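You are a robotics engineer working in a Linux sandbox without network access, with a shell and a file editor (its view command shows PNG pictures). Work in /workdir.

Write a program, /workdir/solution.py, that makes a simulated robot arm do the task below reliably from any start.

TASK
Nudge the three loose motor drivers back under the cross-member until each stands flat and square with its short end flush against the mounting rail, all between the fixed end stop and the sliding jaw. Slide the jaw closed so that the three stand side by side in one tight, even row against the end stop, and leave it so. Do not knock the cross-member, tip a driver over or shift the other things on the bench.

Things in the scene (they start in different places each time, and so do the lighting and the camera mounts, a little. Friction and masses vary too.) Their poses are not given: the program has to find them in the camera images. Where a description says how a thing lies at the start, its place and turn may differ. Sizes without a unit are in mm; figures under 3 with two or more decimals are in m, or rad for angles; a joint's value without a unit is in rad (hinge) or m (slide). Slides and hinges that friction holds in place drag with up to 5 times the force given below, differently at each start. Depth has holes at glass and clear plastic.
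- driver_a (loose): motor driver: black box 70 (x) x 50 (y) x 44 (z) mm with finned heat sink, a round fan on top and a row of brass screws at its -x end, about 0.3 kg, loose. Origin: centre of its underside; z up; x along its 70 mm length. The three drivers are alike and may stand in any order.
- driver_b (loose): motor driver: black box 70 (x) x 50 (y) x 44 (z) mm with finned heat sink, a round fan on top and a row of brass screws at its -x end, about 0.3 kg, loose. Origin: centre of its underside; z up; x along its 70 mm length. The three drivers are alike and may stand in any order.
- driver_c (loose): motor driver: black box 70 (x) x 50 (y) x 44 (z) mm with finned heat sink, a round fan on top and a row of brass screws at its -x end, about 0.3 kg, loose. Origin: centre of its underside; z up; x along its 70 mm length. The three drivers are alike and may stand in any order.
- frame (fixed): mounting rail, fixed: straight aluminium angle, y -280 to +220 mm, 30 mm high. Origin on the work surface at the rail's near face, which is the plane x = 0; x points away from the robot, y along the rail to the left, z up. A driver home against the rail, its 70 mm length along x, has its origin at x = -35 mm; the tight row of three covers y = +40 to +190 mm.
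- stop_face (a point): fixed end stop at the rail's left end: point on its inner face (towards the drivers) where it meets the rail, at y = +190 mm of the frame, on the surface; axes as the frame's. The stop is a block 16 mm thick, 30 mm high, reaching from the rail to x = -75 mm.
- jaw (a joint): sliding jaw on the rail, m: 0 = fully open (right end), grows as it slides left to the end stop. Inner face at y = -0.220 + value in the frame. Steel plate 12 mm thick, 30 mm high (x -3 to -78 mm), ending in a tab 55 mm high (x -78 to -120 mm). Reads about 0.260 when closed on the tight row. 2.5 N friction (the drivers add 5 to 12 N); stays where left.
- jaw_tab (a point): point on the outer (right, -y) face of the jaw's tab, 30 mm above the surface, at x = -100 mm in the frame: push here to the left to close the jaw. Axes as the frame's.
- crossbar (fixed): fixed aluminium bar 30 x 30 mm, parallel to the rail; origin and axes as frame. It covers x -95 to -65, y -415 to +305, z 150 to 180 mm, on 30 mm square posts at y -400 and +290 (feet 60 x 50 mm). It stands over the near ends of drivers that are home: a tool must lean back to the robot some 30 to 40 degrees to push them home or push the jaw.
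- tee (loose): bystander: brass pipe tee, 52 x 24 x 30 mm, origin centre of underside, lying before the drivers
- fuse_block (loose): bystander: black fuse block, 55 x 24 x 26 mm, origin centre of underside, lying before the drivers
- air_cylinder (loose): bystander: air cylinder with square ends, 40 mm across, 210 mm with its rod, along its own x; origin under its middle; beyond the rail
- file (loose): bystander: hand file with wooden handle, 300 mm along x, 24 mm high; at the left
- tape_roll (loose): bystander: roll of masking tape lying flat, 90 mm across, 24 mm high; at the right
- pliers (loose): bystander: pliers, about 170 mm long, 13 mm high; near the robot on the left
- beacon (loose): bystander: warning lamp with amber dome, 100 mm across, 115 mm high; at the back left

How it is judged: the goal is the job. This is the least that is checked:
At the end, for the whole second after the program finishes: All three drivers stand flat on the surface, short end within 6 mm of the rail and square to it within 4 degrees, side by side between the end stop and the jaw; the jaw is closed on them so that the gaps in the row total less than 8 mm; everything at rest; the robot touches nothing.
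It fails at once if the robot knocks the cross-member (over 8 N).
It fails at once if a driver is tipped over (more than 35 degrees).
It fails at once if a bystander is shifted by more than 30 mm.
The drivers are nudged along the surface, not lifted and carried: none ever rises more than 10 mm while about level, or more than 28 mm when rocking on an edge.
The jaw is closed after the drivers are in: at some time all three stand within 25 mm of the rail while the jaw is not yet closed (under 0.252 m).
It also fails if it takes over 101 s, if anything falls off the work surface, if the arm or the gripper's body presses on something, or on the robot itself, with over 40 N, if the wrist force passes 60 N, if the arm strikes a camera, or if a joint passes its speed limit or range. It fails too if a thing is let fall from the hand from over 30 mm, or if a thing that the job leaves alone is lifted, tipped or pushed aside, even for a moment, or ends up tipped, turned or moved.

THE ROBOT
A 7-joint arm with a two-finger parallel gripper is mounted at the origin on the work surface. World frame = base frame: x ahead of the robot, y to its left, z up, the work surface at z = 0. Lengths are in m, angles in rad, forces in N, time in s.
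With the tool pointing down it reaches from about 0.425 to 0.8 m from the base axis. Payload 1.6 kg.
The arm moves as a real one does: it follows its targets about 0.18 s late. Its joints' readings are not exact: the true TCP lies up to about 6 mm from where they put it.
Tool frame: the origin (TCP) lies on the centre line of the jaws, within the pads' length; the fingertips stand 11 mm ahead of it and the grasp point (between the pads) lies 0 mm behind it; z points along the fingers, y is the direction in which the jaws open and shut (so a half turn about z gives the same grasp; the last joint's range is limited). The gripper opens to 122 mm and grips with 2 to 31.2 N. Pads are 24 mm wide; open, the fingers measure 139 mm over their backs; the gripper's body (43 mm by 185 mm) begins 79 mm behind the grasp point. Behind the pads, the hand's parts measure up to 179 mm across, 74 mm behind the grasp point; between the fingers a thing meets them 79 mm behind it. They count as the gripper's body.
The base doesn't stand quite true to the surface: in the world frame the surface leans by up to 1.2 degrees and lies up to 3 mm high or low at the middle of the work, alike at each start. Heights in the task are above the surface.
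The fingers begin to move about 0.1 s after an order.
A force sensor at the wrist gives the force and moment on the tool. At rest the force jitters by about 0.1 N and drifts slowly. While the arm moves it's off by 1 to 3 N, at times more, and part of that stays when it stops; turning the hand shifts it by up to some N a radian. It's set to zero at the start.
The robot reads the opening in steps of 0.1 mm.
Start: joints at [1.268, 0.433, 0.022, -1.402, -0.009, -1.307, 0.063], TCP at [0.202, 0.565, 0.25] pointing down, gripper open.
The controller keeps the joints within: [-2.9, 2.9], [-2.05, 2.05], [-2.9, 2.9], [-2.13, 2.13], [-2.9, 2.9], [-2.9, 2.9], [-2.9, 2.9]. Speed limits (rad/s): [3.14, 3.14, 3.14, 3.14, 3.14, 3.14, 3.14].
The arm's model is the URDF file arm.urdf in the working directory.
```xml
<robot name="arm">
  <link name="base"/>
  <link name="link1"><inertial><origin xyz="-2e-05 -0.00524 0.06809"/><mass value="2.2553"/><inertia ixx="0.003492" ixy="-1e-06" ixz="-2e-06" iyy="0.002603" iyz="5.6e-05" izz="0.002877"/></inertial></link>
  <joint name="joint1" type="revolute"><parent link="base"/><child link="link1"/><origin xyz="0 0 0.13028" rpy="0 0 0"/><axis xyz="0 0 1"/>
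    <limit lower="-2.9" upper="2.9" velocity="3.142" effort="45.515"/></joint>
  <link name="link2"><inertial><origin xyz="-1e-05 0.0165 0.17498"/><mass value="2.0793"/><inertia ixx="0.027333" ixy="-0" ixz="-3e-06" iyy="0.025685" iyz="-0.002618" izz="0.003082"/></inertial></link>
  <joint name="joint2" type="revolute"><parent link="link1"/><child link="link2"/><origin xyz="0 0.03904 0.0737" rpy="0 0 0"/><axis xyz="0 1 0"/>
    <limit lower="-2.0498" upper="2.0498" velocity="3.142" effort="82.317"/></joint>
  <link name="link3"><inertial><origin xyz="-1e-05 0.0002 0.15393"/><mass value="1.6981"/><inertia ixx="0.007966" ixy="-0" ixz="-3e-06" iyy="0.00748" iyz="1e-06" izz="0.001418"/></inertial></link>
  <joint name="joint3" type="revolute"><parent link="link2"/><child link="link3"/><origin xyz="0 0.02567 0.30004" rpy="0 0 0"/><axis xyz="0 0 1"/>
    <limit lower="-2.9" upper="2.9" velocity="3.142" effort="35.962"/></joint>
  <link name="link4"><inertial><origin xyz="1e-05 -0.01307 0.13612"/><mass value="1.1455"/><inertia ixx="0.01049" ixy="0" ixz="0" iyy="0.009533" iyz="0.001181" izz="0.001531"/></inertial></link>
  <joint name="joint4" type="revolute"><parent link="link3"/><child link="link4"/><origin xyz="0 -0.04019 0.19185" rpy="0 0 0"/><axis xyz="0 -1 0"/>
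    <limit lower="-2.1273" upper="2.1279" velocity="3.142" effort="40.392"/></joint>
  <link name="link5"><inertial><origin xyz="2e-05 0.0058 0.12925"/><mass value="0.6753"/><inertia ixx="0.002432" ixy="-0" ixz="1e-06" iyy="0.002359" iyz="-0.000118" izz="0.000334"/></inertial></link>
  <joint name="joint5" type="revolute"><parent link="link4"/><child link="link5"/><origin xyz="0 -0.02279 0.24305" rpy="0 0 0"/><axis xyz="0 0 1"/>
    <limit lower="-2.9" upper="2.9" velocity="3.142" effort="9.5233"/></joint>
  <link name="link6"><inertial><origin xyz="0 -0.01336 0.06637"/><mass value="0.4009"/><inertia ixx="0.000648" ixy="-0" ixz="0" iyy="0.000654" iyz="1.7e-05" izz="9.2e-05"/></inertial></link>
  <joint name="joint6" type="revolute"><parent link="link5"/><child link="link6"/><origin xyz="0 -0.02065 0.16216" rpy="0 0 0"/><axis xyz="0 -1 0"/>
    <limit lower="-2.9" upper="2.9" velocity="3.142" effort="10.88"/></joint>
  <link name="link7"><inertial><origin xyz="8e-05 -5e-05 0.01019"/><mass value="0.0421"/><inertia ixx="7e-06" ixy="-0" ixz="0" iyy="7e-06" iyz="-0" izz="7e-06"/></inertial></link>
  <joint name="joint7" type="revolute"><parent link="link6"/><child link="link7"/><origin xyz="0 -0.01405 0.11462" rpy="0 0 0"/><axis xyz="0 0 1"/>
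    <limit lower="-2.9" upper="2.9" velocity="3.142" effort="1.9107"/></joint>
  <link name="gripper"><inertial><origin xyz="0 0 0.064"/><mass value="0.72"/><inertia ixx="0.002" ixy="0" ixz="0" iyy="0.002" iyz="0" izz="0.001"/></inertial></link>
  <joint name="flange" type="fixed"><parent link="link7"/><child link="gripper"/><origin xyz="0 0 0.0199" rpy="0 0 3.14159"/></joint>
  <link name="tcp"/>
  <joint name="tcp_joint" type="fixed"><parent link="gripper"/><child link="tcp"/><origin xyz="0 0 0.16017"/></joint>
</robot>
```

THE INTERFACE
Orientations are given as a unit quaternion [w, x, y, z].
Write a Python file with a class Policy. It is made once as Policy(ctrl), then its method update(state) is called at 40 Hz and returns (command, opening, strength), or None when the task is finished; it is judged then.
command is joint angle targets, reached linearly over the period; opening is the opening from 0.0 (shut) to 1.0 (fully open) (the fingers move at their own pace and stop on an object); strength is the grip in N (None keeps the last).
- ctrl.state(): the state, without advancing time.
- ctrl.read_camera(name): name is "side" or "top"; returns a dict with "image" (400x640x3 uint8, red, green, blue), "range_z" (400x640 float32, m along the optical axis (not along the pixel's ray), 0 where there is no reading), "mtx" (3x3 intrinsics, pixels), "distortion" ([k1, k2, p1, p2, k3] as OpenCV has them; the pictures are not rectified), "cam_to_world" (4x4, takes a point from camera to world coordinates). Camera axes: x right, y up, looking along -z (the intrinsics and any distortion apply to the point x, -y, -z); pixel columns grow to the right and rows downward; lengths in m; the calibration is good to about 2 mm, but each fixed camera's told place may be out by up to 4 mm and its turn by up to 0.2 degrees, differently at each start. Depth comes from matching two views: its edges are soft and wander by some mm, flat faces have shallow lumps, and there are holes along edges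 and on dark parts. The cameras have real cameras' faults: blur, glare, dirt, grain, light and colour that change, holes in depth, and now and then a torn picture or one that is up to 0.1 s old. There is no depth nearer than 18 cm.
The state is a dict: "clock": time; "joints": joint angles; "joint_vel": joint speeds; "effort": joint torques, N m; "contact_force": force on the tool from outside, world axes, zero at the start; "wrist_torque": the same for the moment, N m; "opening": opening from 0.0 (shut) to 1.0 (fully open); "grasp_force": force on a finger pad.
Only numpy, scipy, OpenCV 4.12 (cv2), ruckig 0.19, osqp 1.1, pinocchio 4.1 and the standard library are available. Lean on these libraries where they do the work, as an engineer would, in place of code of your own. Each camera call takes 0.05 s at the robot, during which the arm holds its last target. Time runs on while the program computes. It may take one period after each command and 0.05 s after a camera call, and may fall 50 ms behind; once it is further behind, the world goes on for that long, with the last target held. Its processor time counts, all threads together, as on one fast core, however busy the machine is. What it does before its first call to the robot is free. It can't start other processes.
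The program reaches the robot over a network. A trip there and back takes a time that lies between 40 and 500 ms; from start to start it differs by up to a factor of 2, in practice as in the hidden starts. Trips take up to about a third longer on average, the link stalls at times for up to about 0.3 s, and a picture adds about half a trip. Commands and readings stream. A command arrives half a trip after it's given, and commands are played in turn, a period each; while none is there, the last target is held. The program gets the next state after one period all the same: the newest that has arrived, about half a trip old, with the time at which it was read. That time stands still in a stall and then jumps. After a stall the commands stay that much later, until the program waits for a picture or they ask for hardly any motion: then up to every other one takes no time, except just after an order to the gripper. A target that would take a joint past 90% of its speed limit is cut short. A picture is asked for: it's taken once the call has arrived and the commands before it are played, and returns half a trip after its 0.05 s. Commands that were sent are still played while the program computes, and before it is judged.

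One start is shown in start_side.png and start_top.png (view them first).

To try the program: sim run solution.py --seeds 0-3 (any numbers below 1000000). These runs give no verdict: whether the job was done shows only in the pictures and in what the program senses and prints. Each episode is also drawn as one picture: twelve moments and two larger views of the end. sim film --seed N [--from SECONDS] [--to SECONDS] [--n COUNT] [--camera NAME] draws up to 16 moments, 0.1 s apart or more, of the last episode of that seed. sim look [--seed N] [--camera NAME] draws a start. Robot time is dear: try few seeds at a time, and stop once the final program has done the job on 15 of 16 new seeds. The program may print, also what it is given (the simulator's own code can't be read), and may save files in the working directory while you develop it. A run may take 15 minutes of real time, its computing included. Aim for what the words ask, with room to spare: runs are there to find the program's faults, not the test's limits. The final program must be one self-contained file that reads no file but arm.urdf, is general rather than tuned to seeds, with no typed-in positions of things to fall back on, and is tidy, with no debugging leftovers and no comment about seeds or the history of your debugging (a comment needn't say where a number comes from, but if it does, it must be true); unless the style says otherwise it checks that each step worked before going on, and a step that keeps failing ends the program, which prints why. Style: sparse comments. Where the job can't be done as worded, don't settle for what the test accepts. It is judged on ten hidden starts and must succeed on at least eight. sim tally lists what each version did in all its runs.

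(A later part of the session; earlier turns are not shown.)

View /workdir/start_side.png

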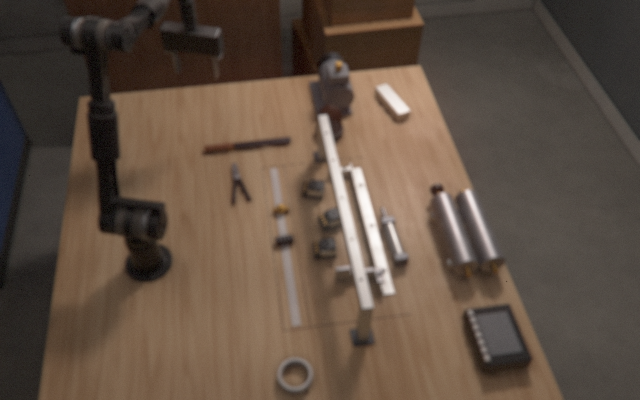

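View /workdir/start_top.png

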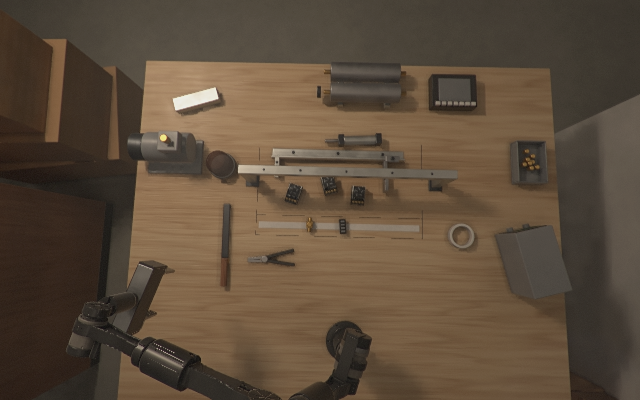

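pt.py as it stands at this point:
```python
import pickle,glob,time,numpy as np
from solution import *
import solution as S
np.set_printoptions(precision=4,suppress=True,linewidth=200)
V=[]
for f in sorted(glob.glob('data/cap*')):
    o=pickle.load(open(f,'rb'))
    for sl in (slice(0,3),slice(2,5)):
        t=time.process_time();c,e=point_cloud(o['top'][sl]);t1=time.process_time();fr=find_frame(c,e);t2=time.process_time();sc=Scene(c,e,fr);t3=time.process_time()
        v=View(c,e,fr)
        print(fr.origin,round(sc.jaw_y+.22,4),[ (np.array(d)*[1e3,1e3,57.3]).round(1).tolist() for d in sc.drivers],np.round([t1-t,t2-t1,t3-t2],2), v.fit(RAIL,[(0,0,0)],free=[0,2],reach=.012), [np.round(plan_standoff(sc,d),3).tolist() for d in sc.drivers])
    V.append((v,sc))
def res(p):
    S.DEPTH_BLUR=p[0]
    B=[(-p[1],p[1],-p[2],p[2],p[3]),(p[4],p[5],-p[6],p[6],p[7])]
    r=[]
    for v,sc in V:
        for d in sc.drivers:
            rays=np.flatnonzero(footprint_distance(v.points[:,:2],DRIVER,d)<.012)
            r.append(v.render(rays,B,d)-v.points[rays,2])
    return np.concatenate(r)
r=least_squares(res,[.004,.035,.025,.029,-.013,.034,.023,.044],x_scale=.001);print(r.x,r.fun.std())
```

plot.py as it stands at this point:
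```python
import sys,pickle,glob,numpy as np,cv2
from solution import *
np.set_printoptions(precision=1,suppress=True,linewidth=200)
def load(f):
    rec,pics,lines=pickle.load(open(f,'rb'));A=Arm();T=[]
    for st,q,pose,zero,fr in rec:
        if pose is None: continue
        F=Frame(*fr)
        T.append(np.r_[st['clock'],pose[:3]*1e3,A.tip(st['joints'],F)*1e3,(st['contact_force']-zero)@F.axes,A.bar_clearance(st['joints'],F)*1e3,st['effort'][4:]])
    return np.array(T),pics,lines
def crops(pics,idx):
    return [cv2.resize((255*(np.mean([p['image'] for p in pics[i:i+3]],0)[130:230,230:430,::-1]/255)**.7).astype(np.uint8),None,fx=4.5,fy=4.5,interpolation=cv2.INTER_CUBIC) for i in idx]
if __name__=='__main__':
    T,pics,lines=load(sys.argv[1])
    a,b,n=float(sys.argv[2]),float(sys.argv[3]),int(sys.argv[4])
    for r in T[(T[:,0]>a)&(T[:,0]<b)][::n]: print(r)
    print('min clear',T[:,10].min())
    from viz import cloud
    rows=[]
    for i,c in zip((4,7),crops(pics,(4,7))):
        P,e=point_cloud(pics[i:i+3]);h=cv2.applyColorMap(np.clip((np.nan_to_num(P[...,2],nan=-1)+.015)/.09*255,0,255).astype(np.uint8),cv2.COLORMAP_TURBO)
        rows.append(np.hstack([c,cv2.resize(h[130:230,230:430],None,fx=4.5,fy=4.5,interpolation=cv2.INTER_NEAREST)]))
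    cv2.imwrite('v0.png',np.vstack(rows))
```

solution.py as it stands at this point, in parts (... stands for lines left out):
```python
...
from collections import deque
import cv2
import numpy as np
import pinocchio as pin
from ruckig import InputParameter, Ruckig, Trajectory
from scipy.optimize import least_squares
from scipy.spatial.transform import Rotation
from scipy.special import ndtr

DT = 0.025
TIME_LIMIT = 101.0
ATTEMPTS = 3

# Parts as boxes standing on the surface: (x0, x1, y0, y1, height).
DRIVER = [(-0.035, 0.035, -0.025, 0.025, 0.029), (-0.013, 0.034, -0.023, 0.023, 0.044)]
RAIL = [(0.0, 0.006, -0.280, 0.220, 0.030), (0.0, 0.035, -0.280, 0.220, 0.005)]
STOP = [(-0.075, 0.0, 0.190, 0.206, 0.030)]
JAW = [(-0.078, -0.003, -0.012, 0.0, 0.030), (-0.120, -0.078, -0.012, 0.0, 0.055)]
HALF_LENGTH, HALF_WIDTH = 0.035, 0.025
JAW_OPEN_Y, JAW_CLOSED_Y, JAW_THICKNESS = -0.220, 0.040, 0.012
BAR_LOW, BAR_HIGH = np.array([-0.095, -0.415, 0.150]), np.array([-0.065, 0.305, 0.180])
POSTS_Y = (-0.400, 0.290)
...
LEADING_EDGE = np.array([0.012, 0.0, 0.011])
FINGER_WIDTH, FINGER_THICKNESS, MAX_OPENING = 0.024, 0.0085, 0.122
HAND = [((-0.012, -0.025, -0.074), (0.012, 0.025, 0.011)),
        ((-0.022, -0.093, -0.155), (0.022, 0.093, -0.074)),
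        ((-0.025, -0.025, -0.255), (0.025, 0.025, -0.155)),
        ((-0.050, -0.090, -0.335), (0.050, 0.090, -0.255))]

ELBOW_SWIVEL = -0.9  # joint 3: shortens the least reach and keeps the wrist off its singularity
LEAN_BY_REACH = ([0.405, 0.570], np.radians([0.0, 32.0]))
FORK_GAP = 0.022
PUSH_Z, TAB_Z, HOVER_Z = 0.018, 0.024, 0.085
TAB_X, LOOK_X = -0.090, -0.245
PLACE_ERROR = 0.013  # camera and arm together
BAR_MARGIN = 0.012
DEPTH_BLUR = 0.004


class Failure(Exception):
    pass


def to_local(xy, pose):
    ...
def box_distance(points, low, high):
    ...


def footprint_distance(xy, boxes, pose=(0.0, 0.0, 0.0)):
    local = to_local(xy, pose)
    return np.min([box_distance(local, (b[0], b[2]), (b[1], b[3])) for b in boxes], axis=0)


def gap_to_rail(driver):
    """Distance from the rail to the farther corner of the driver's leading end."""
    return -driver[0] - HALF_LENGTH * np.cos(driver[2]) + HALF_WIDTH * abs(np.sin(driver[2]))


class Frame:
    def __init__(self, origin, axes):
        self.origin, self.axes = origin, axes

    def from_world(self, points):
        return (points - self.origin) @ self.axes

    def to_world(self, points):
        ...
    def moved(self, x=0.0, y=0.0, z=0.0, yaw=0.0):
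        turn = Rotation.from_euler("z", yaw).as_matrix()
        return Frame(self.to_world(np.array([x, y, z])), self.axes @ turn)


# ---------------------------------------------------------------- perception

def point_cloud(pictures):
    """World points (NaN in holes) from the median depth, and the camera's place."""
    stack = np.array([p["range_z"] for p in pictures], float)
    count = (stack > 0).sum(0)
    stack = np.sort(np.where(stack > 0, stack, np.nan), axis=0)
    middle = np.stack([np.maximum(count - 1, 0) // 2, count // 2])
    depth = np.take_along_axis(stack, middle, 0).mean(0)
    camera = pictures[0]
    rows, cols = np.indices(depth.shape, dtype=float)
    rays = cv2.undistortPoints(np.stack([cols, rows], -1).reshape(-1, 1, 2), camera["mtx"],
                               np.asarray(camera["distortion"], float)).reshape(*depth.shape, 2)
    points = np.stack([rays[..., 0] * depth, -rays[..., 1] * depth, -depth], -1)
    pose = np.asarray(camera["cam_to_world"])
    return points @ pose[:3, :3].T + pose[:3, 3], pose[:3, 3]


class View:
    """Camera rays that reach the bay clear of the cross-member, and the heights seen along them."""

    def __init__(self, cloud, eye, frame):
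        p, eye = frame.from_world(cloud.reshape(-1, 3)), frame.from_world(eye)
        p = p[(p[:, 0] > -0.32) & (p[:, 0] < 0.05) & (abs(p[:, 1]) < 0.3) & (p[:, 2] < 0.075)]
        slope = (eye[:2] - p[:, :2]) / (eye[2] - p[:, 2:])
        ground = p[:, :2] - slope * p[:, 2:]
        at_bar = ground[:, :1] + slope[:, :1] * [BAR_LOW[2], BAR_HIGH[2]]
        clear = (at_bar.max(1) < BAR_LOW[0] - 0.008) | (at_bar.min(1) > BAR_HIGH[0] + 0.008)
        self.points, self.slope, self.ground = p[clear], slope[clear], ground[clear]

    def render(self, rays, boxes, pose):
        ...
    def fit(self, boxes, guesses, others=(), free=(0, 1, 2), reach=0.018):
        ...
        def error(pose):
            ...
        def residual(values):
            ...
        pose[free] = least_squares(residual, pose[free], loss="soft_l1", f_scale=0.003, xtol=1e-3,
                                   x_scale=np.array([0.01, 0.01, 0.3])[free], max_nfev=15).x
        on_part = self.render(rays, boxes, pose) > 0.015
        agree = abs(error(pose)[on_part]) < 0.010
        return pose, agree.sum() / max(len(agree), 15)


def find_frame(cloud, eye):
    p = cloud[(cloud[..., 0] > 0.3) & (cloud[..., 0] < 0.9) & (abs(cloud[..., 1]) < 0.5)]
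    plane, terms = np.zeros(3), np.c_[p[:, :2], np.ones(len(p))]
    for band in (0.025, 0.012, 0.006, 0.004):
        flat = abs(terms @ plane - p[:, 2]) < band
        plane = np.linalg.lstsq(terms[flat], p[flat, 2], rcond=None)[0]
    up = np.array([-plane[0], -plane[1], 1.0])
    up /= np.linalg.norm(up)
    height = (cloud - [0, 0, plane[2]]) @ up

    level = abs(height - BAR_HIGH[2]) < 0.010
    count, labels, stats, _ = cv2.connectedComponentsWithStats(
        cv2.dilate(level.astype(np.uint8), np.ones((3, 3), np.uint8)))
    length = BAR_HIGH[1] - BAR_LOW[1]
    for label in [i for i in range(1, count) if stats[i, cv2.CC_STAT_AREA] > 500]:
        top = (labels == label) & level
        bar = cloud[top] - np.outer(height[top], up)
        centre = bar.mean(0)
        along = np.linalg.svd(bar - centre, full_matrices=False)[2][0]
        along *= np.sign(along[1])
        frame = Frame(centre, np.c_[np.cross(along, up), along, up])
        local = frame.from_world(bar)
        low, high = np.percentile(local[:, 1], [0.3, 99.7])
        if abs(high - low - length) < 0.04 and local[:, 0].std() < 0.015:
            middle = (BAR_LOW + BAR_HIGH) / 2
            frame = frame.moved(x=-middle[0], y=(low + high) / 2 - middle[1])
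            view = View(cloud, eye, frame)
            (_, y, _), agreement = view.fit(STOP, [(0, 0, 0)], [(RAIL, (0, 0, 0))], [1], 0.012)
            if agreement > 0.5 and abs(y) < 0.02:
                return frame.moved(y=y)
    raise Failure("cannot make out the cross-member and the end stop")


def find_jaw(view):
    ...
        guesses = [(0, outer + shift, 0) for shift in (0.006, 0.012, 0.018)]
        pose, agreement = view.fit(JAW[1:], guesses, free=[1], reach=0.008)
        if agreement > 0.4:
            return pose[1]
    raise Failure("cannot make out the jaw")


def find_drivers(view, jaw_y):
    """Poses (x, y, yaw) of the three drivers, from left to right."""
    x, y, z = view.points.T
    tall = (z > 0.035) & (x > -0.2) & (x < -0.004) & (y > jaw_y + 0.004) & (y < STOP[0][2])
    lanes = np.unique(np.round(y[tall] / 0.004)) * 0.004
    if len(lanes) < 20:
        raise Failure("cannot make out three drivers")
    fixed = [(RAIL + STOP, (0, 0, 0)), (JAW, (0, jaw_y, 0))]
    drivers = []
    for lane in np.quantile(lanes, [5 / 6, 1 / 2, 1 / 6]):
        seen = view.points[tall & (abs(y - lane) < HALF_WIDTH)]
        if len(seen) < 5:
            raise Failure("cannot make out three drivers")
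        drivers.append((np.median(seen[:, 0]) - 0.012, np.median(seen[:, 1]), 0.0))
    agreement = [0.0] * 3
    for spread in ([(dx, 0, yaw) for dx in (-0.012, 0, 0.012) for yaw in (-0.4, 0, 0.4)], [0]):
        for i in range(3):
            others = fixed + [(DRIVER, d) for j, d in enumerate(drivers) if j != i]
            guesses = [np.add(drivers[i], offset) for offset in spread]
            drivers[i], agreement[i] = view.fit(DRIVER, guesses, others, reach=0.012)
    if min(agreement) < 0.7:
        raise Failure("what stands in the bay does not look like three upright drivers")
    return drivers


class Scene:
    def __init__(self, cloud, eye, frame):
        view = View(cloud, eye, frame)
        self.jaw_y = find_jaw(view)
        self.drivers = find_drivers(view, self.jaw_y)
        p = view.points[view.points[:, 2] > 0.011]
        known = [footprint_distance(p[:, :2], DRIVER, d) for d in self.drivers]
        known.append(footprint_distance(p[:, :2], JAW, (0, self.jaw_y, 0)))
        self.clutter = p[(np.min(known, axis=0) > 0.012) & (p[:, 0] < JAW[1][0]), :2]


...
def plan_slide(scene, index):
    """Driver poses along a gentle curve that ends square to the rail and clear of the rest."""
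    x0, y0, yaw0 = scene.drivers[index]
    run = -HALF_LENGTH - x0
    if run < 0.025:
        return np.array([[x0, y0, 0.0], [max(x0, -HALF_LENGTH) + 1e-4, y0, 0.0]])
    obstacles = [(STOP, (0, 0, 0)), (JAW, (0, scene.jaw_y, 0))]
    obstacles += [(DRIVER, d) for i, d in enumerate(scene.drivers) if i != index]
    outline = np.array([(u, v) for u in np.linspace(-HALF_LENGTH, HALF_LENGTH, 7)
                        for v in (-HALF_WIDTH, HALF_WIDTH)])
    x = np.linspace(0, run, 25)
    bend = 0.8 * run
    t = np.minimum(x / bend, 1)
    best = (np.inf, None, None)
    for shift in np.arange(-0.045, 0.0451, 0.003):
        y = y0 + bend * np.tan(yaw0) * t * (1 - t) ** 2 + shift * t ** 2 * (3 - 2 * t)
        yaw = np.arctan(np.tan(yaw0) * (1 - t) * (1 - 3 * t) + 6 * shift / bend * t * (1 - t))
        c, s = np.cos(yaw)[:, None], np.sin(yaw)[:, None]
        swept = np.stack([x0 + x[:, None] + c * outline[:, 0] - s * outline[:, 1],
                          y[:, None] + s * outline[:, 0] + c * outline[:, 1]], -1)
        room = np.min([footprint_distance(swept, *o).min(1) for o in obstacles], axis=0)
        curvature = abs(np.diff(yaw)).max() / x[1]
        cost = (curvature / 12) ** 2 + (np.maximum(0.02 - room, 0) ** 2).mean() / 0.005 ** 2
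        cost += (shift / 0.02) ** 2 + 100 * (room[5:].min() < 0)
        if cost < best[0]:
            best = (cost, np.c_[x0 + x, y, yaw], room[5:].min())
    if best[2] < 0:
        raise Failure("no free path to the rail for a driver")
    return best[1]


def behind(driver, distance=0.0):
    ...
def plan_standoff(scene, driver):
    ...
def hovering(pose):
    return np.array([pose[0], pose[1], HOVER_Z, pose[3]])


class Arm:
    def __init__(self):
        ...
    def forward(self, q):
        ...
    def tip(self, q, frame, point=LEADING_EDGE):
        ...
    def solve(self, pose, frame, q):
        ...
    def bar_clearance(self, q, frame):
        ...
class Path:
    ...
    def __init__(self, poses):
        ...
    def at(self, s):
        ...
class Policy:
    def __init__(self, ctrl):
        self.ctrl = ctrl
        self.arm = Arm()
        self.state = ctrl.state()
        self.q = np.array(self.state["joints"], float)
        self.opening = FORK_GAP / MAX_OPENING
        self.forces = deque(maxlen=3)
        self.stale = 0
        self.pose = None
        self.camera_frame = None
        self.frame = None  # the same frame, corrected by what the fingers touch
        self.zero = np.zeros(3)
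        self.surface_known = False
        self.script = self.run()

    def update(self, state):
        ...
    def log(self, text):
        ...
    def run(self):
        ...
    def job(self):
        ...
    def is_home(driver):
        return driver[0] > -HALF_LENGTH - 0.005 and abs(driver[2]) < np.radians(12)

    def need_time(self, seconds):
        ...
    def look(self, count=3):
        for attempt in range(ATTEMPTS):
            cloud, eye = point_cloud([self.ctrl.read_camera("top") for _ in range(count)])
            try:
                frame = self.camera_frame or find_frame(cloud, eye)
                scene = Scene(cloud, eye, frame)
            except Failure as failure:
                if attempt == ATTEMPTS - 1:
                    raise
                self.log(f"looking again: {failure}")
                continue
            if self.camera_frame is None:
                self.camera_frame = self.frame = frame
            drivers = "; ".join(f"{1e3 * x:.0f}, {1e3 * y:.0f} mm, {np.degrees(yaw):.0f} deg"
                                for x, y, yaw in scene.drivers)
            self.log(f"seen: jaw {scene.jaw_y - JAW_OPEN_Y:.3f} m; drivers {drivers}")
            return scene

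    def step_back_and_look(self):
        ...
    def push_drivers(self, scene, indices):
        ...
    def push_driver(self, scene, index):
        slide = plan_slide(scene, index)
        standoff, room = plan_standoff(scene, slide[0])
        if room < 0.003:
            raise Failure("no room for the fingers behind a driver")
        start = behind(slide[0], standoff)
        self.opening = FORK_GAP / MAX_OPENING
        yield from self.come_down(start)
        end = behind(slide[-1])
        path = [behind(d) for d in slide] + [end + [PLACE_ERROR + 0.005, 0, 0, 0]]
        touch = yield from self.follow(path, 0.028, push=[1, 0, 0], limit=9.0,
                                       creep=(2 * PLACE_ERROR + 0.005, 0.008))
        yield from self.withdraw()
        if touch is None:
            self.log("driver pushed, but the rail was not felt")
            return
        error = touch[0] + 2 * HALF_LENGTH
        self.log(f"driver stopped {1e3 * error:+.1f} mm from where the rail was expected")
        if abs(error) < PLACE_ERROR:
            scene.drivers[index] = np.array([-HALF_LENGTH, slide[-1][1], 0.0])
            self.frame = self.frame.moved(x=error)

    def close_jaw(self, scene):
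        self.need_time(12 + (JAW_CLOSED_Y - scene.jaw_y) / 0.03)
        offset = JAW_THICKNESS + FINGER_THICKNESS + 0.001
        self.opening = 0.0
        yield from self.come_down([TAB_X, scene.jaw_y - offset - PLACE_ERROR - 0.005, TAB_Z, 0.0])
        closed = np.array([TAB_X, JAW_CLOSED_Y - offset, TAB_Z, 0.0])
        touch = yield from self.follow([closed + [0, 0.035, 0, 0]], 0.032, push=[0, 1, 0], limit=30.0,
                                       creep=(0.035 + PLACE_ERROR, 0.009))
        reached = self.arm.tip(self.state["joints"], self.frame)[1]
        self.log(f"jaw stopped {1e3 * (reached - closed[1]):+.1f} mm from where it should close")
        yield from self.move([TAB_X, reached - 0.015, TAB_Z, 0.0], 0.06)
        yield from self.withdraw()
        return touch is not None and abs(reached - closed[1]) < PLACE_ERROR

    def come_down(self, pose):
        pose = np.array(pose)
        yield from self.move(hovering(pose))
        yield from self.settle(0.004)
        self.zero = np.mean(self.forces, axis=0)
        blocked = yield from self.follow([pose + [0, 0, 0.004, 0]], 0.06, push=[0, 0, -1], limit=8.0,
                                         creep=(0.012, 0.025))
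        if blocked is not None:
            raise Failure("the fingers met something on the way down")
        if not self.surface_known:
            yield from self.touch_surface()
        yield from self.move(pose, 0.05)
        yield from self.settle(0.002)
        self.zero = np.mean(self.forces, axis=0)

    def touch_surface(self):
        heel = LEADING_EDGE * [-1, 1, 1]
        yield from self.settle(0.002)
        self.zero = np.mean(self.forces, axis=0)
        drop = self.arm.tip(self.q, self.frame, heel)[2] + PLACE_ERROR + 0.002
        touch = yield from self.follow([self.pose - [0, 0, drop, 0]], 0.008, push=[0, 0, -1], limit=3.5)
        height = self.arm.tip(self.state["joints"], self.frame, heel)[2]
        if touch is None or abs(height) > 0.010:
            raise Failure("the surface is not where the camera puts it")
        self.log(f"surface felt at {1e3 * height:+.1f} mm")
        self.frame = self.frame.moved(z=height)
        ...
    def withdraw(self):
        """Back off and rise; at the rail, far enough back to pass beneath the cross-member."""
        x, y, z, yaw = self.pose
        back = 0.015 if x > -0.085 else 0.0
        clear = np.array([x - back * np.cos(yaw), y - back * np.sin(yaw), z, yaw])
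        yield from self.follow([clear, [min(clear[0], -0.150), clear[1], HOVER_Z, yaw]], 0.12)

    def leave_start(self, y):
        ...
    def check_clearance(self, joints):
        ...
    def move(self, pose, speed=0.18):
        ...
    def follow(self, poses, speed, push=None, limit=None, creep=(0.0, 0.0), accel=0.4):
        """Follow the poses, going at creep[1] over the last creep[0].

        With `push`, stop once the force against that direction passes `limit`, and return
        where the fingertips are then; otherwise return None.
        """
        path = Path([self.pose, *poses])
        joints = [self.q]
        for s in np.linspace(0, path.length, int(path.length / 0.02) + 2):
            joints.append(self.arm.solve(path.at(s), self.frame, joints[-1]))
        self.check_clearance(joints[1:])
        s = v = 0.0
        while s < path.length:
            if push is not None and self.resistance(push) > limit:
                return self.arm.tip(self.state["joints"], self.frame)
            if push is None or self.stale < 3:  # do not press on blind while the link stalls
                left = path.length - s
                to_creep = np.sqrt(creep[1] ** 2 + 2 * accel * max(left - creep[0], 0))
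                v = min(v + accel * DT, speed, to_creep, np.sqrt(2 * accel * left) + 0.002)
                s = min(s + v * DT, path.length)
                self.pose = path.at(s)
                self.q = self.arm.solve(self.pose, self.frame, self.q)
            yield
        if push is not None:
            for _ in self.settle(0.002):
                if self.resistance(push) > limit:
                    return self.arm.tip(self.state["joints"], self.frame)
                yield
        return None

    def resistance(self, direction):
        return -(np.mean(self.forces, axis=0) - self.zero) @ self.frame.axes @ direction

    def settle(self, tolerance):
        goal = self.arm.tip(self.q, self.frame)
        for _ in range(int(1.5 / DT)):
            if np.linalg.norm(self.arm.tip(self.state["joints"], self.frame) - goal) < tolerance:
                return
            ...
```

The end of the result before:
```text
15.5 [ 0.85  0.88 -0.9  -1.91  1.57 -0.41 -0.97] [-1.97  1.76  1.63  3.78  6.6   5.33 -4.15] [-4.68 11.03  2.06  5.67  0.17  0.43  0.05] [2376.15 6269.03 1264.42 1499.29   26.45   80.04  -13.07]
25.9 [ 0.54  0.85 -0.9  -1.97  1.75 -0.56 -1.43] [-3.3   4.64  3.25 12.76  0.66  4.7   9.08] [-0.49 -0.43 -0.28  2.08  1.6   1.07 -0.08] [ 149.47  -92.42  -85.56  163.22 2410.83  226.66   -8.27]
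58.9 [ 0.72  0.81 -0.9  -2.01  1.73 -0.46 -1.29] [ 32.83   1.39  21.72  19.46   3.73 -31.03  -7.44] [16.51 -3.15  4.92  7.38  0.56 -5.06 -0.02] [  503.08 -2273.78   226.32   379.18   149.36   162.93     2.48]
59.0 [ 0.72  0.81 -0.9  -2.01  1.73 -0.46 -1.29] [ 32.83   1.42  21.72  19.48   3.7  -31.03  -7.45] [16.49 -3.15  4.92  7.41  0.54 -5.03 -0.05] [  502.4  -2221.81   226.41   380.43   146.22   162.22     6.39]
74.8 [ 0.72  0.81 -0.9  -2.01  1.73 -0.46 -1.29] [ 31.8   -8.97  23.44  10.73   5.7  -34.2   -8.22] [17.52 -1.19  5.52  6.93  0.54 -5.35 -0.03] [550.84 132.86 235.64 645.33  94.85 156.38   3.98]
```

```bash
cd /workdir; cat > st2.py <<'E'
import numpy as np,solution as S
from solution import *
np.set_printoptions(precision=2,suppress=True,linewidth=200)
A=Arm();K=np.array([500,800,226,380,160,160,50.])
for X in (.645,.69):
 F=Frame(np.array([X,-.03,0]),np.eye(3))
 for sw,l1 in ((-.9,.57),(-.6,.585),(-.4,.6),(-.2,.625),(0,.65)):
  S.ELBOW_SWIVEL=sw;S.LEAN_BY_REACH=([l1-.165,l1],np.radians([0,32.]))
  for y in (-.25,-.1,.02):
    try:q=A.solve(np.array([-.09,y,.024,0]),F,np.array([-sw*.7,.7,0,-2,-sw,-.5,sw]))
    except Failure as e: print(X,sw,y,e);continue
    J=pin.computeFrameJacobian(A.model,A.data,q,A.tcp,pin.LOCAL_WORLD_ALIGNED)[:3]
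    C=J@np.diag(1/K)@J.T*1e3;f=np.linalg.solve(C,[0,1,0])
    print(X,sw,y,q,'C y',C[1],'stick f',f,'clear',round(A.bar_clearance(q,F),3))
E
python3 st2.py
```

```text
0.645 -0.9 -0.25 [-0.02  0.89 -0.9  -1.85  1.63 -0.9  -1.84] C y [ 0.63  2.16 -0.6 ] stick f [-0.61  0.87  0.81] clear 0.053
0.645 -0.9 -0.1 [ 0.32  0.8  -0.9  -2.03  1.75 -0.72 -1.77] C y [ 0.38  2.26 -0.53] stick f [-0.6   0.74  0.85] clear 0.053
0.645 -0.9 0.02 [ 0.64  0.77 -0.9  -2.04  1.65 -0.55 -1.44] C y [ 0.13  2.34 -0.5 ] stick f [-0.5   0.62  0.77] clear 0.047
0.645 -0.6 -0.25 [-0.19  0.72 -0.6  -1.87  1.47 -0.67 -1.82] C y [ 0.7   2.39 -0.51] stick f [-0.66  0.79  0.83] clear 0.053
0.645 -0.6 -0.1 [ 0.15  0.63 -0.6  -2.02  1.49 -0.47 -1.61] C y [ 0.37  2.47 -0.44] stick f [-0.57  0.63  0.81] clear 0.047
0.645 -0.6 0.02 [ 0.46  0.61 -0.6  -2.04  1.28 -0.33 -1.15] C y [ 0.02  2.45 -0.41] stick f [-0.37  0.52  0.63] clear 0.041
0.645 -0.4 -0.25 [-0.32  0.65 -0.4  -1.9   1.36 -0.55 -1.78] C y [ 0.71  2.48 -0.45] stick f [-0.66  0.74  0.81] clear 0.053
0.645 -0.4 -0.1 [ 0.03  0.56 -0.4  -2.01  1.16 -0.35 -1.32] C y [ 0.26  2.5  -0.42] stick f [-0.48  0.58  0.74] clear 0.041
0.645 -0.4 0.02 [ 0.34  0.54 -0.4  -2.04  0.81 -0.26 -0.72] C y [-0.03  2.29 -0.35] stick f [-0.28  0.51  0.53] clear 0.035
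0.645 -0.2 -0.25 [-0.45  0.59 -0.2  -1.92  1.21 -0.44 -1.67] C y [ 0.68  2.54 -0.4 ] stick f [-0.64  0.69  0.79] clear 0.051
0.645 -0.2 -0.1 [-0.08  0.52 -0.2  -2.    0.61 -0.32 -0.78] C y [ 0.15  2.29 -0.39] stick f [-0.38  0.58  0.67] clear 0.031
0.645 -0.2 0.02 [ 0.21  0.5  -0.2  -2.04  0.28 -0.3  -0.21] C y [ 0.11  2.09 -0.2 ] stick f [-0.26  0.53  0.43] clear 0.025
0.645 0 -0.25 [-0.55  0.55  0.   -1.91  0.73 -0.36 -1.2 ] C y [ 0.49  2.49 -0.45] stick f [-0.54  0.65  0.78] clear 0.042
0.645 0 -0.1 [-0.21  0.49  0.   -2.    0.16 -0.38 -0.35] C y [ 0.23  2.08 -0.28] stick f [-0.36  0.6   0.6 ] clear 0.021
0.645 0 0.02 [ 0.05  0.48  0.   -2.02 -0.03 -0.41  0.07] C y [ 0.23  2.07 -0.09] stick f [-0.23  0.52  0.33] clear 0.015
0.69 -0.9 -0.25 [ 0.    0.93 -0.9  -1.75  1.61 -0.9  -1.73] C y [ 0.69  2.3  -0.64] stick f [-0.65  0.84  0.76] clear 0.053
0.69 -0.9 -0.1 [ 0.33  0.85 -0.9  -1.92  1.7  -0.72 -1.64] C y [ 0.41  2.44 -0.59] stick f [-0.61  0.7   0.77] clear 0.053
0.69 -0.9 0.02 [ 0.61  0.83 -0.9  -1.97  1.72 -0.57 -1.46] C y [ 0.17  2.53 -0.54] stick f [-0.5   0.57  0.67] clear 0.053
0.69 -0.6 -0.25 [-0.15  0.77 -0.6  -1.77  1.43 -0.67 -1.7 ] C y [ 0.76  2.57 -0.56] stick f [-0.68  0.76  0.78] clear 0.053
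0.69 -0.6 -0.1 [ 0.15  0.69 -0.6  -1.94  1.57 -0.48 -1.65] C y [ 0.44  2.68 -0.46] stick f [-0.6   0.6   0.73] clear 0.053
0.69 -0.6 0.02 [ 0.43  0.66 -0.6  -1.99  1.62 -0.33 -1.48] C y [ 0.16  2.75 -0.4 ] stick f [-0.43  0.47  0.57] clear 0.053
0.69 -0.4 -0.25 [-0.28  0.69 -0.4  -1.8   1.3  -0.54 -1.64] C y [ 0.76  2.68 -0.49] stick f [-0.67  0.7   0.76] clear 0.053
0.69 -0.4 -0.1 [ 0.02  0.61 -0.4  -1.97  1.48 -0.36 -1.62] C y [ 0.43  2.75 -0.37] stick f [-0.56  0.54  0.67] clear 0.053
0.69 -0.4 0.02 [ 0.29  0.59 -0.4  -2.01  1.55 -0.21 -1.47] C y [ 0.15  2.81 -0.3 ] stick f [-0.35  0.42  0.46] clear 0.053
0.69 -0.2 -0.25 [-0.41  0.64 -0.2  -1.83  1.16 -0.43 -1.56] C y [ 0.73  2.75 -0.44] stick f [-0.65  0.65  0.74] clear 0.053
0.69 -0.2 -0.1 [-0.11  0.56 -0.2  -1.97  1.14 -0.25 -1.32] C y [ 0.31  2.75 -0.37] stick f [-0.46  0.5   0.6 ] clear 0.048
0.69 -0.2 0.02 [ 0.19  0.54 -0.2  -2.01  0.6  -0.14 -0.53] C y [ 0.01  2.44 -0.3 ] stick f [-0.25  0.46  0.4 ] clear 0.043
0.69 0 -0.25 [-0.55  0.6   0.   -1.86  0.98 -0.34 -1.43] C y [ 0.66  2.77 -0.4 ] stick f [-0.62  0.61  0.71] clear 0.053
0.69 0 -0.1 [-0.21  0.53  0.   -1.98  0.4  -0.23 -0.59] C y [ 0.2   2.42 -0.34] stick f [-0.39  0.53  0.57] clear 0.039
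0.69 0 0.02 [ 0.05  0.51  0.   -2.03 -0.09 -0.22  0.13] C y [ 0.27  2.3  -0.08] stick f [-0.29  0.48  0.34] clear 0.033
```

```bash
cd /workdir; python3 - <<'E'
s=open('solution.py').read()
a=s.index('def point_cloud');b=s.index('def find_frame')
s=s[:a]+'''class Depth:
    """Median of several depth pictures: world rays and points (NaN in holes), pixel by pixel."""

    def __init__(self, pictures):
        stack = np.array([p["range_z"] for p in pictures], float)
        count = (stack > 0).sum(0)
        stack = np.sort(np.where(stack > 0, stack, np.nan), axis=0)
        middle = np.stack([np.maximum(count - 1, 0) // 2, count // 2])
        depth = np.take_along_axis(stack, middle, 0).mean(0)
        camera = pictures[0]
        rows, cols = np.indices(depth.shape, dtype=float)
        xy = cv2.undistortPoints(np.stack([cols, rows], -1).reshape(-1, 1, 2), camera["mtx"],
                                 np.asarray(camera["distortion"], float)).reshape(*depth.shape, 2)
        pose = np.asarray(camera["cam_to_world"])
        self.eye = pose[:3, 3]
        self.rays = np.dstack([xy * [1, -1], -np.ones_like(depth)]) @ pose[:3, :3].T
        self.points = self.eye + self.rays * depth[..., None]


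def window_round(mask, border=0):
    x, y, width, height = cv2.boundingRect(mask.astype(np.uint8))
    return np.s_[max(y - border, 0):y + height + border, max(x - border, 0):x + width + border]


class View:
    """The part of a depth picture that shows the bay, in the rail's frame."""

    def __init__(self, depth, frame):
        eye, rays = frame.from_world(depth.eye), depth.rays @ frame.axes
        slope = rays[..., :2] / rays[..., 2:]
        ground = eye[:2] - slope * eye[2]
        bay = window_round((abs(ground[..., 0] + 0.13) < 0.2) & (abs(ground[..., 1]) < 0.31))
        self.slope, self.ground = slope[bay], ground[bay]
        self.cloud = frame.from_world(depth.points[bay])
        at_bar = self.ground[..., :1] + self.slope[..., :1] * [BAR_LOW[2], BAR_HIGH[2]]
        clear = (at_bar.max(-1) < BAR_LOW[0] - 0.010) | (at_bar.min(-1) > BAR_HIGH[0] + 0.010)
        self.valid = clear & (self.cloud[..., 2] < 0.075)
        self.points = self.cloud[self.valid]

    def render(self, window, boxes, pose):
        """Height at which each pixel's ray meets the boxes, anti-aliased."""
        ground, slope = self.ground[window], self.slope[window]
        heights = np.zeros(ground.shape[:2])
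        for x0, x1, y0, y1, top in boxes:
            levels = top * np.linspace(0.92, 0.08, 6)[:, None, None, None]
            u, v = np.moveaxis(to_local(ground + slope * levels, pose), -1, 0)
            inside = ((ndtr((u - x0) / EDGE_WIDTH) - ndtr((u - x1) / EDGE_WIDTH))
                      * (ndtr((v - y0) / EDGE_WIDTH) - ndtr((v - y1) / EDGE_WIDTH)))
            heights = np.maximum(heights, top * np.maximum.accumulate(inside).mean(0))
        return heights

    def fit(self, boxes, guesses, others=(), free=(0, 1, 2), reach=0.012):
        """Refine the best guess; returns the pose and the share of the part's pixels that agree."""
        distance = np.min([footprint_distance(self.cloud[..., :2], boxes, g) for g in guesses], axis=0)
        near = self.valid & (distance < reach)
        if near.sum() < 25:
            return np.array(guesses[0], float), 0.0
        window, free = window_round(near, 3), list(free)
        near, seen = near[window], self.cloud[window][..., 2]
        rest = np.zeros(near.shape)
        for other in others:
            rest = np.maximum(rest, self.render(window, *other))

        def error(pose):
            model = np.maximum(self.render(window, boxes, pose), rest)
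            return (cv2.GaussianBlur(model, (0, 0), DEPTH_BLUR) - seen)[near]

        pose = np.array(min(guesses, key=lambda g: np.abs(error(g)).sum()), float)
        units = np.array([0.005, 0.005, 0.15])[free]

        def moved(step):
            result = pose.copy()
            result[free] += step * units
            return result

        pose = moved(least_squares(lambda step: 1e3 * error(moved(step)), np.zeros(len(free)),
                                   loss="soft_l1", f_scale=3.0, ftol=1e-4, max_nfev=15).x)
        agree = abs(error(pose)[self.render(window, boxes, pose)[near] > 0.015]) < 0.010
        return pose, agree.sum() / max(len(agree), 15)


'''+s[b:]
s=s.replace("def find_frame(cloud, eye):\n","def find_frame(depth):\n    cloud = depth.points\n")
s=s.replace("view = View(cloud, eye, frame)","view = View(depth, frame)").replace("[1], 0.012)","[1])")
s=s.replace("def __init__(self, cloud, eye, frame):","def __init__(self, depth, frame):")
s=s.replace("DEPTH_BLUR = 0.004","EDGE_WIDTH, DEPTH_BLUR = 0.0015, 1.0  # m, pixels")
s=s.replace("cloud, eye = point_cloud(","depth = Depth(").replace("find_frame(cloud, eye)","find_frame(depth)").replace("Scene(cloud, eye, frame)","Scene(depth, frame)")
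a=s.index('def find_drivers');b=s.index('class Scene')
s=s[:a]+'''def find_drivers(view, jaw_y):
    """Poses (x, y, yaw) of the three drivers, from left to right."""
    x, y, z = view.points.T
    tall = view.points[(abs(z - DRIVER[1][4]) < 0.008) & (x > -0.2) & (x < 0.005)
                       & (y > jaw_y + 0.003) & (y < STOP[0][2])]
    lanes = np.arange(jaw_y + HALF_WIDTH - 0.004, STOP[0][2] - HALF_WIDTH + 0.006, 0.003)
    in_lane = abs(tall[:, 1] - lanes[:, None]) < 0.021
    score = np.sqrt(in_lane.sum(1))
    apart = np.where(lanes[:, None] - lanes > 0.046, 0.0, -np.inf)
    total = (score[:, None] + apart)[:, :, None] + score[:, None] + (apart + score)
    best = np.unravel_index(total.argmax(), total.shape)
    if np.isinf(total.max()) or min(score[i] for i in best) < 3:
        raise Failure("cannot make out three drivers")
    drivers = [(np.median(tall[in_lane[i], 0]) - 0.012, lanes[i], 0.0) for i in best]
    fixed = [(RAIL + STOP, (0, 0, 0)), (JAW, (0, jaw_y, 0))]
    agreement = [0.0] * 3
    for spread in ([(dx, 0, yaw) for dx in (-0.012, 0, 0.012) for yaw in (-0.4, 0, 0.4)], [0]):
        for i in range(3):
            others = fixed + [(DRIVER, d) for j, d in enumerate(drivers) if j != i]
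            guesses = [np.add(drivers[i], offset) for offset in spread]
            drivers[i], agreement[i] = view.fit(DRIVER, guesses, others)
    if min(agreement) < 0.7 or np.diff([d[1] for d in drivers]).max() > -0.04:
        raise Failure("what stands in the bay does not look like three upright drivers")
    return drivers


'''+s[b:]
open('solution.py','w').write(s)
E
cat > pt.py <<'E'
import pickle,glob,time,numpy as np,sys
from solution import *
import solution as S
np.set_printoptions(precision=4,suppress=True,linewidth=200)
V=[]
def show(sc): return round(sc.jaw_y+.22,4),[ (np.array(d)*[1e3,1e3,57.3]).round(1).tolist() for d in sc.drivers]
for f in sorted(glob.glob('data/cap*')):
    o=pickle.load(open(f,'rb'))
    d=Depth(o['top'][:4]);fr=find_frame(d);t=time.process_time();sc=Scene(d,fr);t=time.process_time()-t
    v=View(d,fr)
    print(fr.origin,*show(sc),round(t,2), v.fit(RAIL,[(0,0,0)],free=[0,2]))
    V.append((v,sc))
def res(p):
    S.DEPTH_BLUR=p[0]*1e3
    B=[(-p[1],p[1],-p[2],p[2],p[3]),(p[4],p[5],-p[6],p[6],p[7])]
    r=[]
    for v,sc in V:
        for d in sc.drivers:
            n=v.valid&(footprint_distance(v.cloud[...,:2],DRIVER,d)<.012);w=window_round(n,3)
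            r.append((cv2.GaussianBlur(v.render(w,B,d),(9,9),S.DEPTH_BLUR)-v.cloud[w][...,2])[n[w]])
    return np.concatenate(r)
r=least_squares(res,[.001,.035,.025,.029,-.013,.034,.023,.044],x_scale=.001);print(r.x,r.fun.std())
def res(p):
    B=[(p[0],p[1],-.28,.22,.03),(p[0],p[2],-.28,.22,p[3])];r=[]
    for v,sc in V:
        n=v.valid&(abs(v.ground[...,0]-.02)<.035)&(abs(v.ground[...,1])<.15);w=window_round(n,3)
        r.append((cv2.GaussianBlur(v.render(w,B,(0,0,0)),(9,9),S.DEPTH_BLUR)-v.cloud[w][...,2])[n[w]])
    return np.concatenate(r)
r=least_squares(res,[0,.006,.035,.005],x_scale=.001);print('rail',r.x,r.fun.std())
S.DEPTH_BLUR=1.
for f in sorted(glob.glob('data/run*')):
    rec,pics,l=pickle.load(open(f,'rb'));fr=find_frame(Depth(pics[:4]))
    for i in range(4,len(pics),3): print(*show(Scene(Depth(pics[i:i+3]),fr)))
E
export OMP_NUM_THREADS=1; python3 pt.py
```

```text
[ 0.6686 -0.0076 -0.0023] 0.005 [[-118.1, 114.1, 1.0], [-131.8, 12.5, -3.0], [-140.2, -123.3, -10.2]] 0.54 (array([ 0.0032,  0.    , -0.001 ]), np.float64(0.8924050632911392))
[ 0.6601 -0.0793 -0.0001] 0.002 [[-133.3, 131.6, -14.3], [-123.7, 9.7, 3.1], [-94.6, -112.2, -15.5]] 0.58 (array([0.0023, 0.    , 0.0007]), np.float64(0.8832807570977917))
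[0.6461 0.0032 0.0035] 0.0346 [[-108.2, 116.1, -0.2], [-125.2, 7.5, 18.9], [-133.2, -110.9, -8.6]] 0.59 (array([ 0.0028,  0.    , -0.0027]), np.float64(0.8880866425992779))
[ 0.6643 -0.0462 -0.0023] -0.0002 [[-118.0, 137.4, -19.0], [-101.2, -13.3, -9.3], [-99.0, -118.8, -5.5]] 0.52 (array([ 0.0033,  0.    , -0.0059]), np.float64(0.8787878787878788))
[ 0.693  -0.0335 -0.0015] 0.0328 [[-99.8, 129.7, -2.6], [-124.1, 14.1, -4.7], [-93.4, -103.8, 4.1]] 0.56 (array([ 0.0027,  0.    , -0.0008]), np.float64(0.9148936170212766))
[ 0.6723  0.0437 -0.0006] 0.0009 [[-144.0, 141.7, -14.9], [-123.5, 17.7, 11.3], [-127.0, -119.4, -19.3]] 0.52 (array([ 0.0031,  0.    , -0.0041]), np.float64(0.8929663608562691))
[ 0.0009  0.0346  0.0243  0.0292 -0.0106  0.0327  0.0227  0.0444] 0.0031160278142405317
rail [0.003  0.0096 0.0428 0.0042] 0.0028367436736087275
-0.0013 [[-27.4, 127.6, -2.6], [-30.1, -14.9, 5.8], [-31.2, -121.9, -5.7]]
0.2561 [[-27.0, 163.3, -0.9], [-27.8, 111.3, 1.6], [-29.4, 63.2, -5.5]]
0.2568 [[-26.7, 162.6, 0.6], [-28.3, 111.2, 1.1], [-29.4, 61.3, -3.1]]
0.2558 [[-26.1, 162.0, 2.3], [-26.6, 111.6, 1.5], [-30.3, 62.5, -5.2]]
```

```bash
cd /workdir; python3 - <<'E'
s=open('solution.py').read()
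def rep(a,b):
    global s
    assert s.count(a)==1,a
    s=s.replace(a,b)
rep("(-0.013, 0.034, -0.023, 0.023, 0.044)","(-0.011, 0.034, -0.023, 0.023, 0.044)")
rep("(0.0, 0.035, -0.280, 0.220, 0.005)","(0.0, 0.040, -0.280, 0.220, 0.004)")
rep("1.0  # m, pixels","0.9  # m, pixels")
rep('''            view = View(depth, frame)
            (_, y, _), agreement = view.fit(STOP, [(0, 0, 0)], [(RAIL, (0, 0, 0))], [1])
            if agreement > 0.5 and abs(y) < 0.02:
                return frame.moved(y=y)
    raise Failure("cannot make out the cross-member and the end stop")''','''            view = View(depth, frame)
            rail, on_rail = view.fit(RAIL, [(0, 0, 0)], free=[0, 2])
            (x, y, yaw), on_stop = view.fit(STOP, [rail], [(RAIL, rail)], free=[1])
            if min(on_rail, on_stop) > 0.5 and np.hypot(x, y) < 0.02:
                return frame.moved(x=x, y=y, yaw=yaw)
    raise Failure("cannot make out the cross-member, the rail and the end stop")''')
a=s.index('def gap_to_rail');b=s.index('class Frame');s=s[:a]+s[b:]
rep("PUSH_Z, TAB_Z, HOVER_Z = 0.018, 0.024, 0.085\nTAB_X, LOOK_X = -0.090, -0.245","PUSH_Z, TAB_Z, HOVER_Z = 0.020, 0.030, 0.085\nTAB_X, HOVER_X, LOOK_X = -0.090, -0.150, -0.245")
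rep("BAR_MARGIN = 0.012","BAR_MARGIN = 0.012\nRAIL_FORCE, CLAMP_FORCE, MAX_JAW_FORCE = 9.0, 10.0, 31.0")
rep('''    return np.array([pose[0], pose[1], HOVER_Z, pose[3]])''','''    return np.array([min(pose[0], HOVER_X), pose[1], HOVER_Z, pose[3]])''')
rep('''    if run < 0.025:
''','''    if run < SHORT_RUN:
''')
rep("FORK_GAP = 0.022","FORK_GAP = 0.022\nSHORT_RUN = 0.020  # a driver this near the rail is pushed straight, with the fingers shut")
rep('''        self.opening = FORK_GAP / MAX_OPENING
        yield from self.come_down(start)''','''        self.opening = FORK_GAP / MAX_OPENING if slide[-1][0] - slide[0][0] >= SHORT_RUN else 0.0
        yield from self.come_down(start)''')
rep("limit=9.0,","limit=RAIL_FORCE,")
rep("driver[0] > -HALF_LENGTH - 0.005","driver[0] > -HALF_LENGTH - 0.004")
a=s.index('    def close_jaw');b=s.index('    def come_down')
s=s[:a]+'''    def close_jaw(self, scene):
        """The arm gives by centimetres sideways, so this goes by the measured tip and the force."""
        self.need_time(13 + (JAW_CLOSED_Y - scene.jaw_y) / 0.035)
        offset = JAW_THICKNESS + FINGER_THICKNESS + 0.003
        contact, closed = scene.jaw_y - offset, JAW_CLOSED_Y - offset
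        self.opening = 0.0
        yield from self.come_down([TAB_X, contact - PLACE_ERROR - 0.003, TAB_Z, 0.0])
        speed, limit, tight = 0.0, MAX_JAW_FORCE, False
        low, high = self.pose + [-0.002, 0, -0.014, 0], self.pose + [0.008, 0, 0.002, 0]
        while self.pose[1] < closed + 0.1:
            reached = self.arm.tip(self.state["joints"], self.frame)[1]
            force = self.force()
            tight = -force[1] > limit or np.linalg.norm(force) > 1.3 * MAX_JAW_FORCE
            if tight or reached > closed + 2 * PLACE_ERROR:
                break
            sliding = contact + 0.03 < reached < closed - 0.025
            if sliding:
                limit = min(-force[1] + CLAMP_FORCE, MAX_JAW_FORCE)
            if not self.link_stalled():
                wanted = 0.035 if reached < closed - 0.035 and -force[1] < 22 else 0.016
                speed += np.clip(wanted - speed, -0.2 * DT, 0.2 * DT)
                # Yield in x and z, so that friction on the tab does not build up a shear force.
                pose = np.clip(self.pose + 2e-4 * DT * np.r_[force, 0], low, high)
                pose[1] = self.pose[1] + speed * DT
                self.command(pose)
                self.check_clearance([self.q])
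            yield
        self.log(f"jaw stopped {1e3 * (reached - closed):+.1f} mm from where it should close, "
                 f"at {-force[1]:.0f} N")
        yield from self.move([TAB_X, reached - 0.012, TAB_Z, 0.0], 0.08)
        yield from self.settle(0.004)
        yield from self.withdraw()
        return tight and abs(reached - closed) < 1.5 * PLACE_ERROR

'''+s[b:]
rep('''        yield from self.follow([clear, [min(clear[0], -0.150), clear[1], HOVER_Z, yaw]], 0.12)''','''        yield from self.follow([clear, hovering(clear)], 0.12)''')
rep('''        blocked = yield from self.follow([pose + [0, 0, 0.004, 0]], 0.06, push=[0, 0, -1], limit=8.0,
                                         creep=(0.012, 0.025))''','''        above = pose + [0, 0, 0 if self.surface_known else 0.005, 0]
        blocked = yield from self.follow([above], 0.07, push=[0, 0, -1], limit=8.0, creep=(0.012, 0.025))''')
rep('''            yield from self.touch_surface()
        yield from self.move(pose, 0.05)
        yield from self.settle(0.002)
''','''            yield from self.touch_surface()
            yield from self.move(pose, 0.03)
            yield from self.settle(0.002)
''')
rep('''self.stale < 3:  # do not press on blind while the link stalls''','''not self.link_stalled():''')
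rep('''                self.pose = path.at(s)
                self.q = self.arm.solve(self.pose, self.frame, self.q)
''','''                self.command(path.at(s))
''')
s=s.replace("self.resistance(push) > limit","-self.force() @ push > limit")
rep('''    def resistance(self, direction):
        return -(np.mean(self.forces, axis=0) - self.zero) @ self.frame.axes @ direction
''','''    def command(self, pose):
        self.q = self.arm.solve(pose, self.frame, self.q)
        self.pose = pose

    def force(self):
        return (np.mean(self.forces, axis=0) - self.zero) @ self.frame.axes

    def link_stalled(self):
        return self.stale >= 3
''')
open('solution.py','w').write(s)
E
sed -i 's/P,e=point_cloud(pics\[i:i+3\])/P=Depth(pics[i:i+3]).points/' plot.py
cat solution.py devtail.py > dev.py; sim run dev.py --seeds 1-3
```

```text
seed 1: ran (58.59 s, 0.72 s of it while the program computed)
  peaks (forces smoothed over 0.04 s; joint_speed as a share of its limit): {'wrist_N': 33.51, 'joint_speed': 0.41}
  printed:
      0.0 s  seen: jaw 0.005 m; drivers -122, 114 mm, 1 deg; -135, 13 mm, -3 deg; -144, -123 mm, -10 deg
      8.1 s  surface felt at +2.4 mm
     16.1 s  driver stopped +1.6 mm from where the rail was expected
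     26.1 s  driver stopped -0.2 mm from where the rail was expected
     36.9 s  driver stopped -1.0 mm from where the rail was expected
     38.0 s  seen: jaw 0.005 m; drivers -36, 118 mm, -2 deg; -36, 10 mm, 5 deg; -36, -126 mm, -8 deg
     52.5 s  jaw stopped -11.9 mm from where it should close, at 24 N
     56.0 s  seen: jaw 0.258 m; drivers -38, 167 mm, -1 deg; -37, 117 mm, -2 deg; -31, 62 mm, 5 deg
     56.0 s  done: the row is tight against the stop and the rail
    data/run_1799216898645045821.pkl
seed 2: ran (58.68 s, 0.92 s of it while the program computed)
  peaks (forces smoothed over 0.04 s; joint_speed as a share of its limit): {'wrist_N': 39.55, 'joint_speed': 0.44}
  printed:
      0.0 s  seen: jaw 0.002 m; drivers -136, 132 mm, -14 deg; -126, 10 mm, 3 deg; -97, -112 mm, -15 deg
      8.6 s  surface felt at +0.2 mm
     16.5 s  driver stopped -3.4 mm from where the rail was expected
     26.4 s  driver stopped -0.8 mm from where the rail was expected
     35.9 s  driver stopped -1.0 mm from where the rail was expected
     37.2 s  seen: jaw 0.003 m; drivers -32, 125 mm, -1 deg; -34, 10 mm, -4 deg; -36, -118 mm, -2 deg
     52.6 s  jaw stopped -5.0 mm from where it should close, at 25 N
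     56.1 s  seen: jaw 0.262 m; drivers -36, 165 mm, -0 deg; -31, 114 mm, 1 deg; -35, 64 mm, 1 deg
     56.1 s  done: the row is tight against the stop and the rail
    data/run_1799216895844734258.pkl
seed 3: ran (60.03 s, 0.62 s of it while the program computed)
  peaks (forces smoothed over 0.04 s; joint_speed as a share of its limit): {'wrist_N': 30.38, 'joint_speed': 0.53}
  printed:
      0.0 s  seen: jaw 0.034 m; drivers -111, 116 mm, 0 deg; -128, 7 mm, 19 deg; -136, -111 mm, -9 deg
      9.4 s  surface felt at -2.5 mm
     17.3 s  driver stopped +1.1 mm from where the rail was expected
     27.8 s  driver stopped -0.4 mm from where the rail was expected
     38.3 s  driver stopped -0.8 mm from where the rail was expected
     39.6 s  seen: jaw 0.035 m; drivers -36, 115 mm, 2 deg; -36, 19 mm, 1 deg; -36, -114 mm, -8 deg
     53.7 s  jaw stopped +0.9 mm from where it should close, at 17 N
     57.2 s  seen: jaw 0.260 m; drivers -34, 167 mm, -4 deg; -35, 116 mm, -1 deg; -36, 66 mm, -4 deg
     57.2 s  done: the row is tight against the stop and the rail
    data/run_1799216894940208842.pkl
seed 1 drawn, picture: /workdir/pics/film_11_1.png
seed 2 drawn, picture: /workdir/pics/film_11_2.png
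seed 3 drawn, picture: /workdir/pics/film_11_3.png
3 run
```

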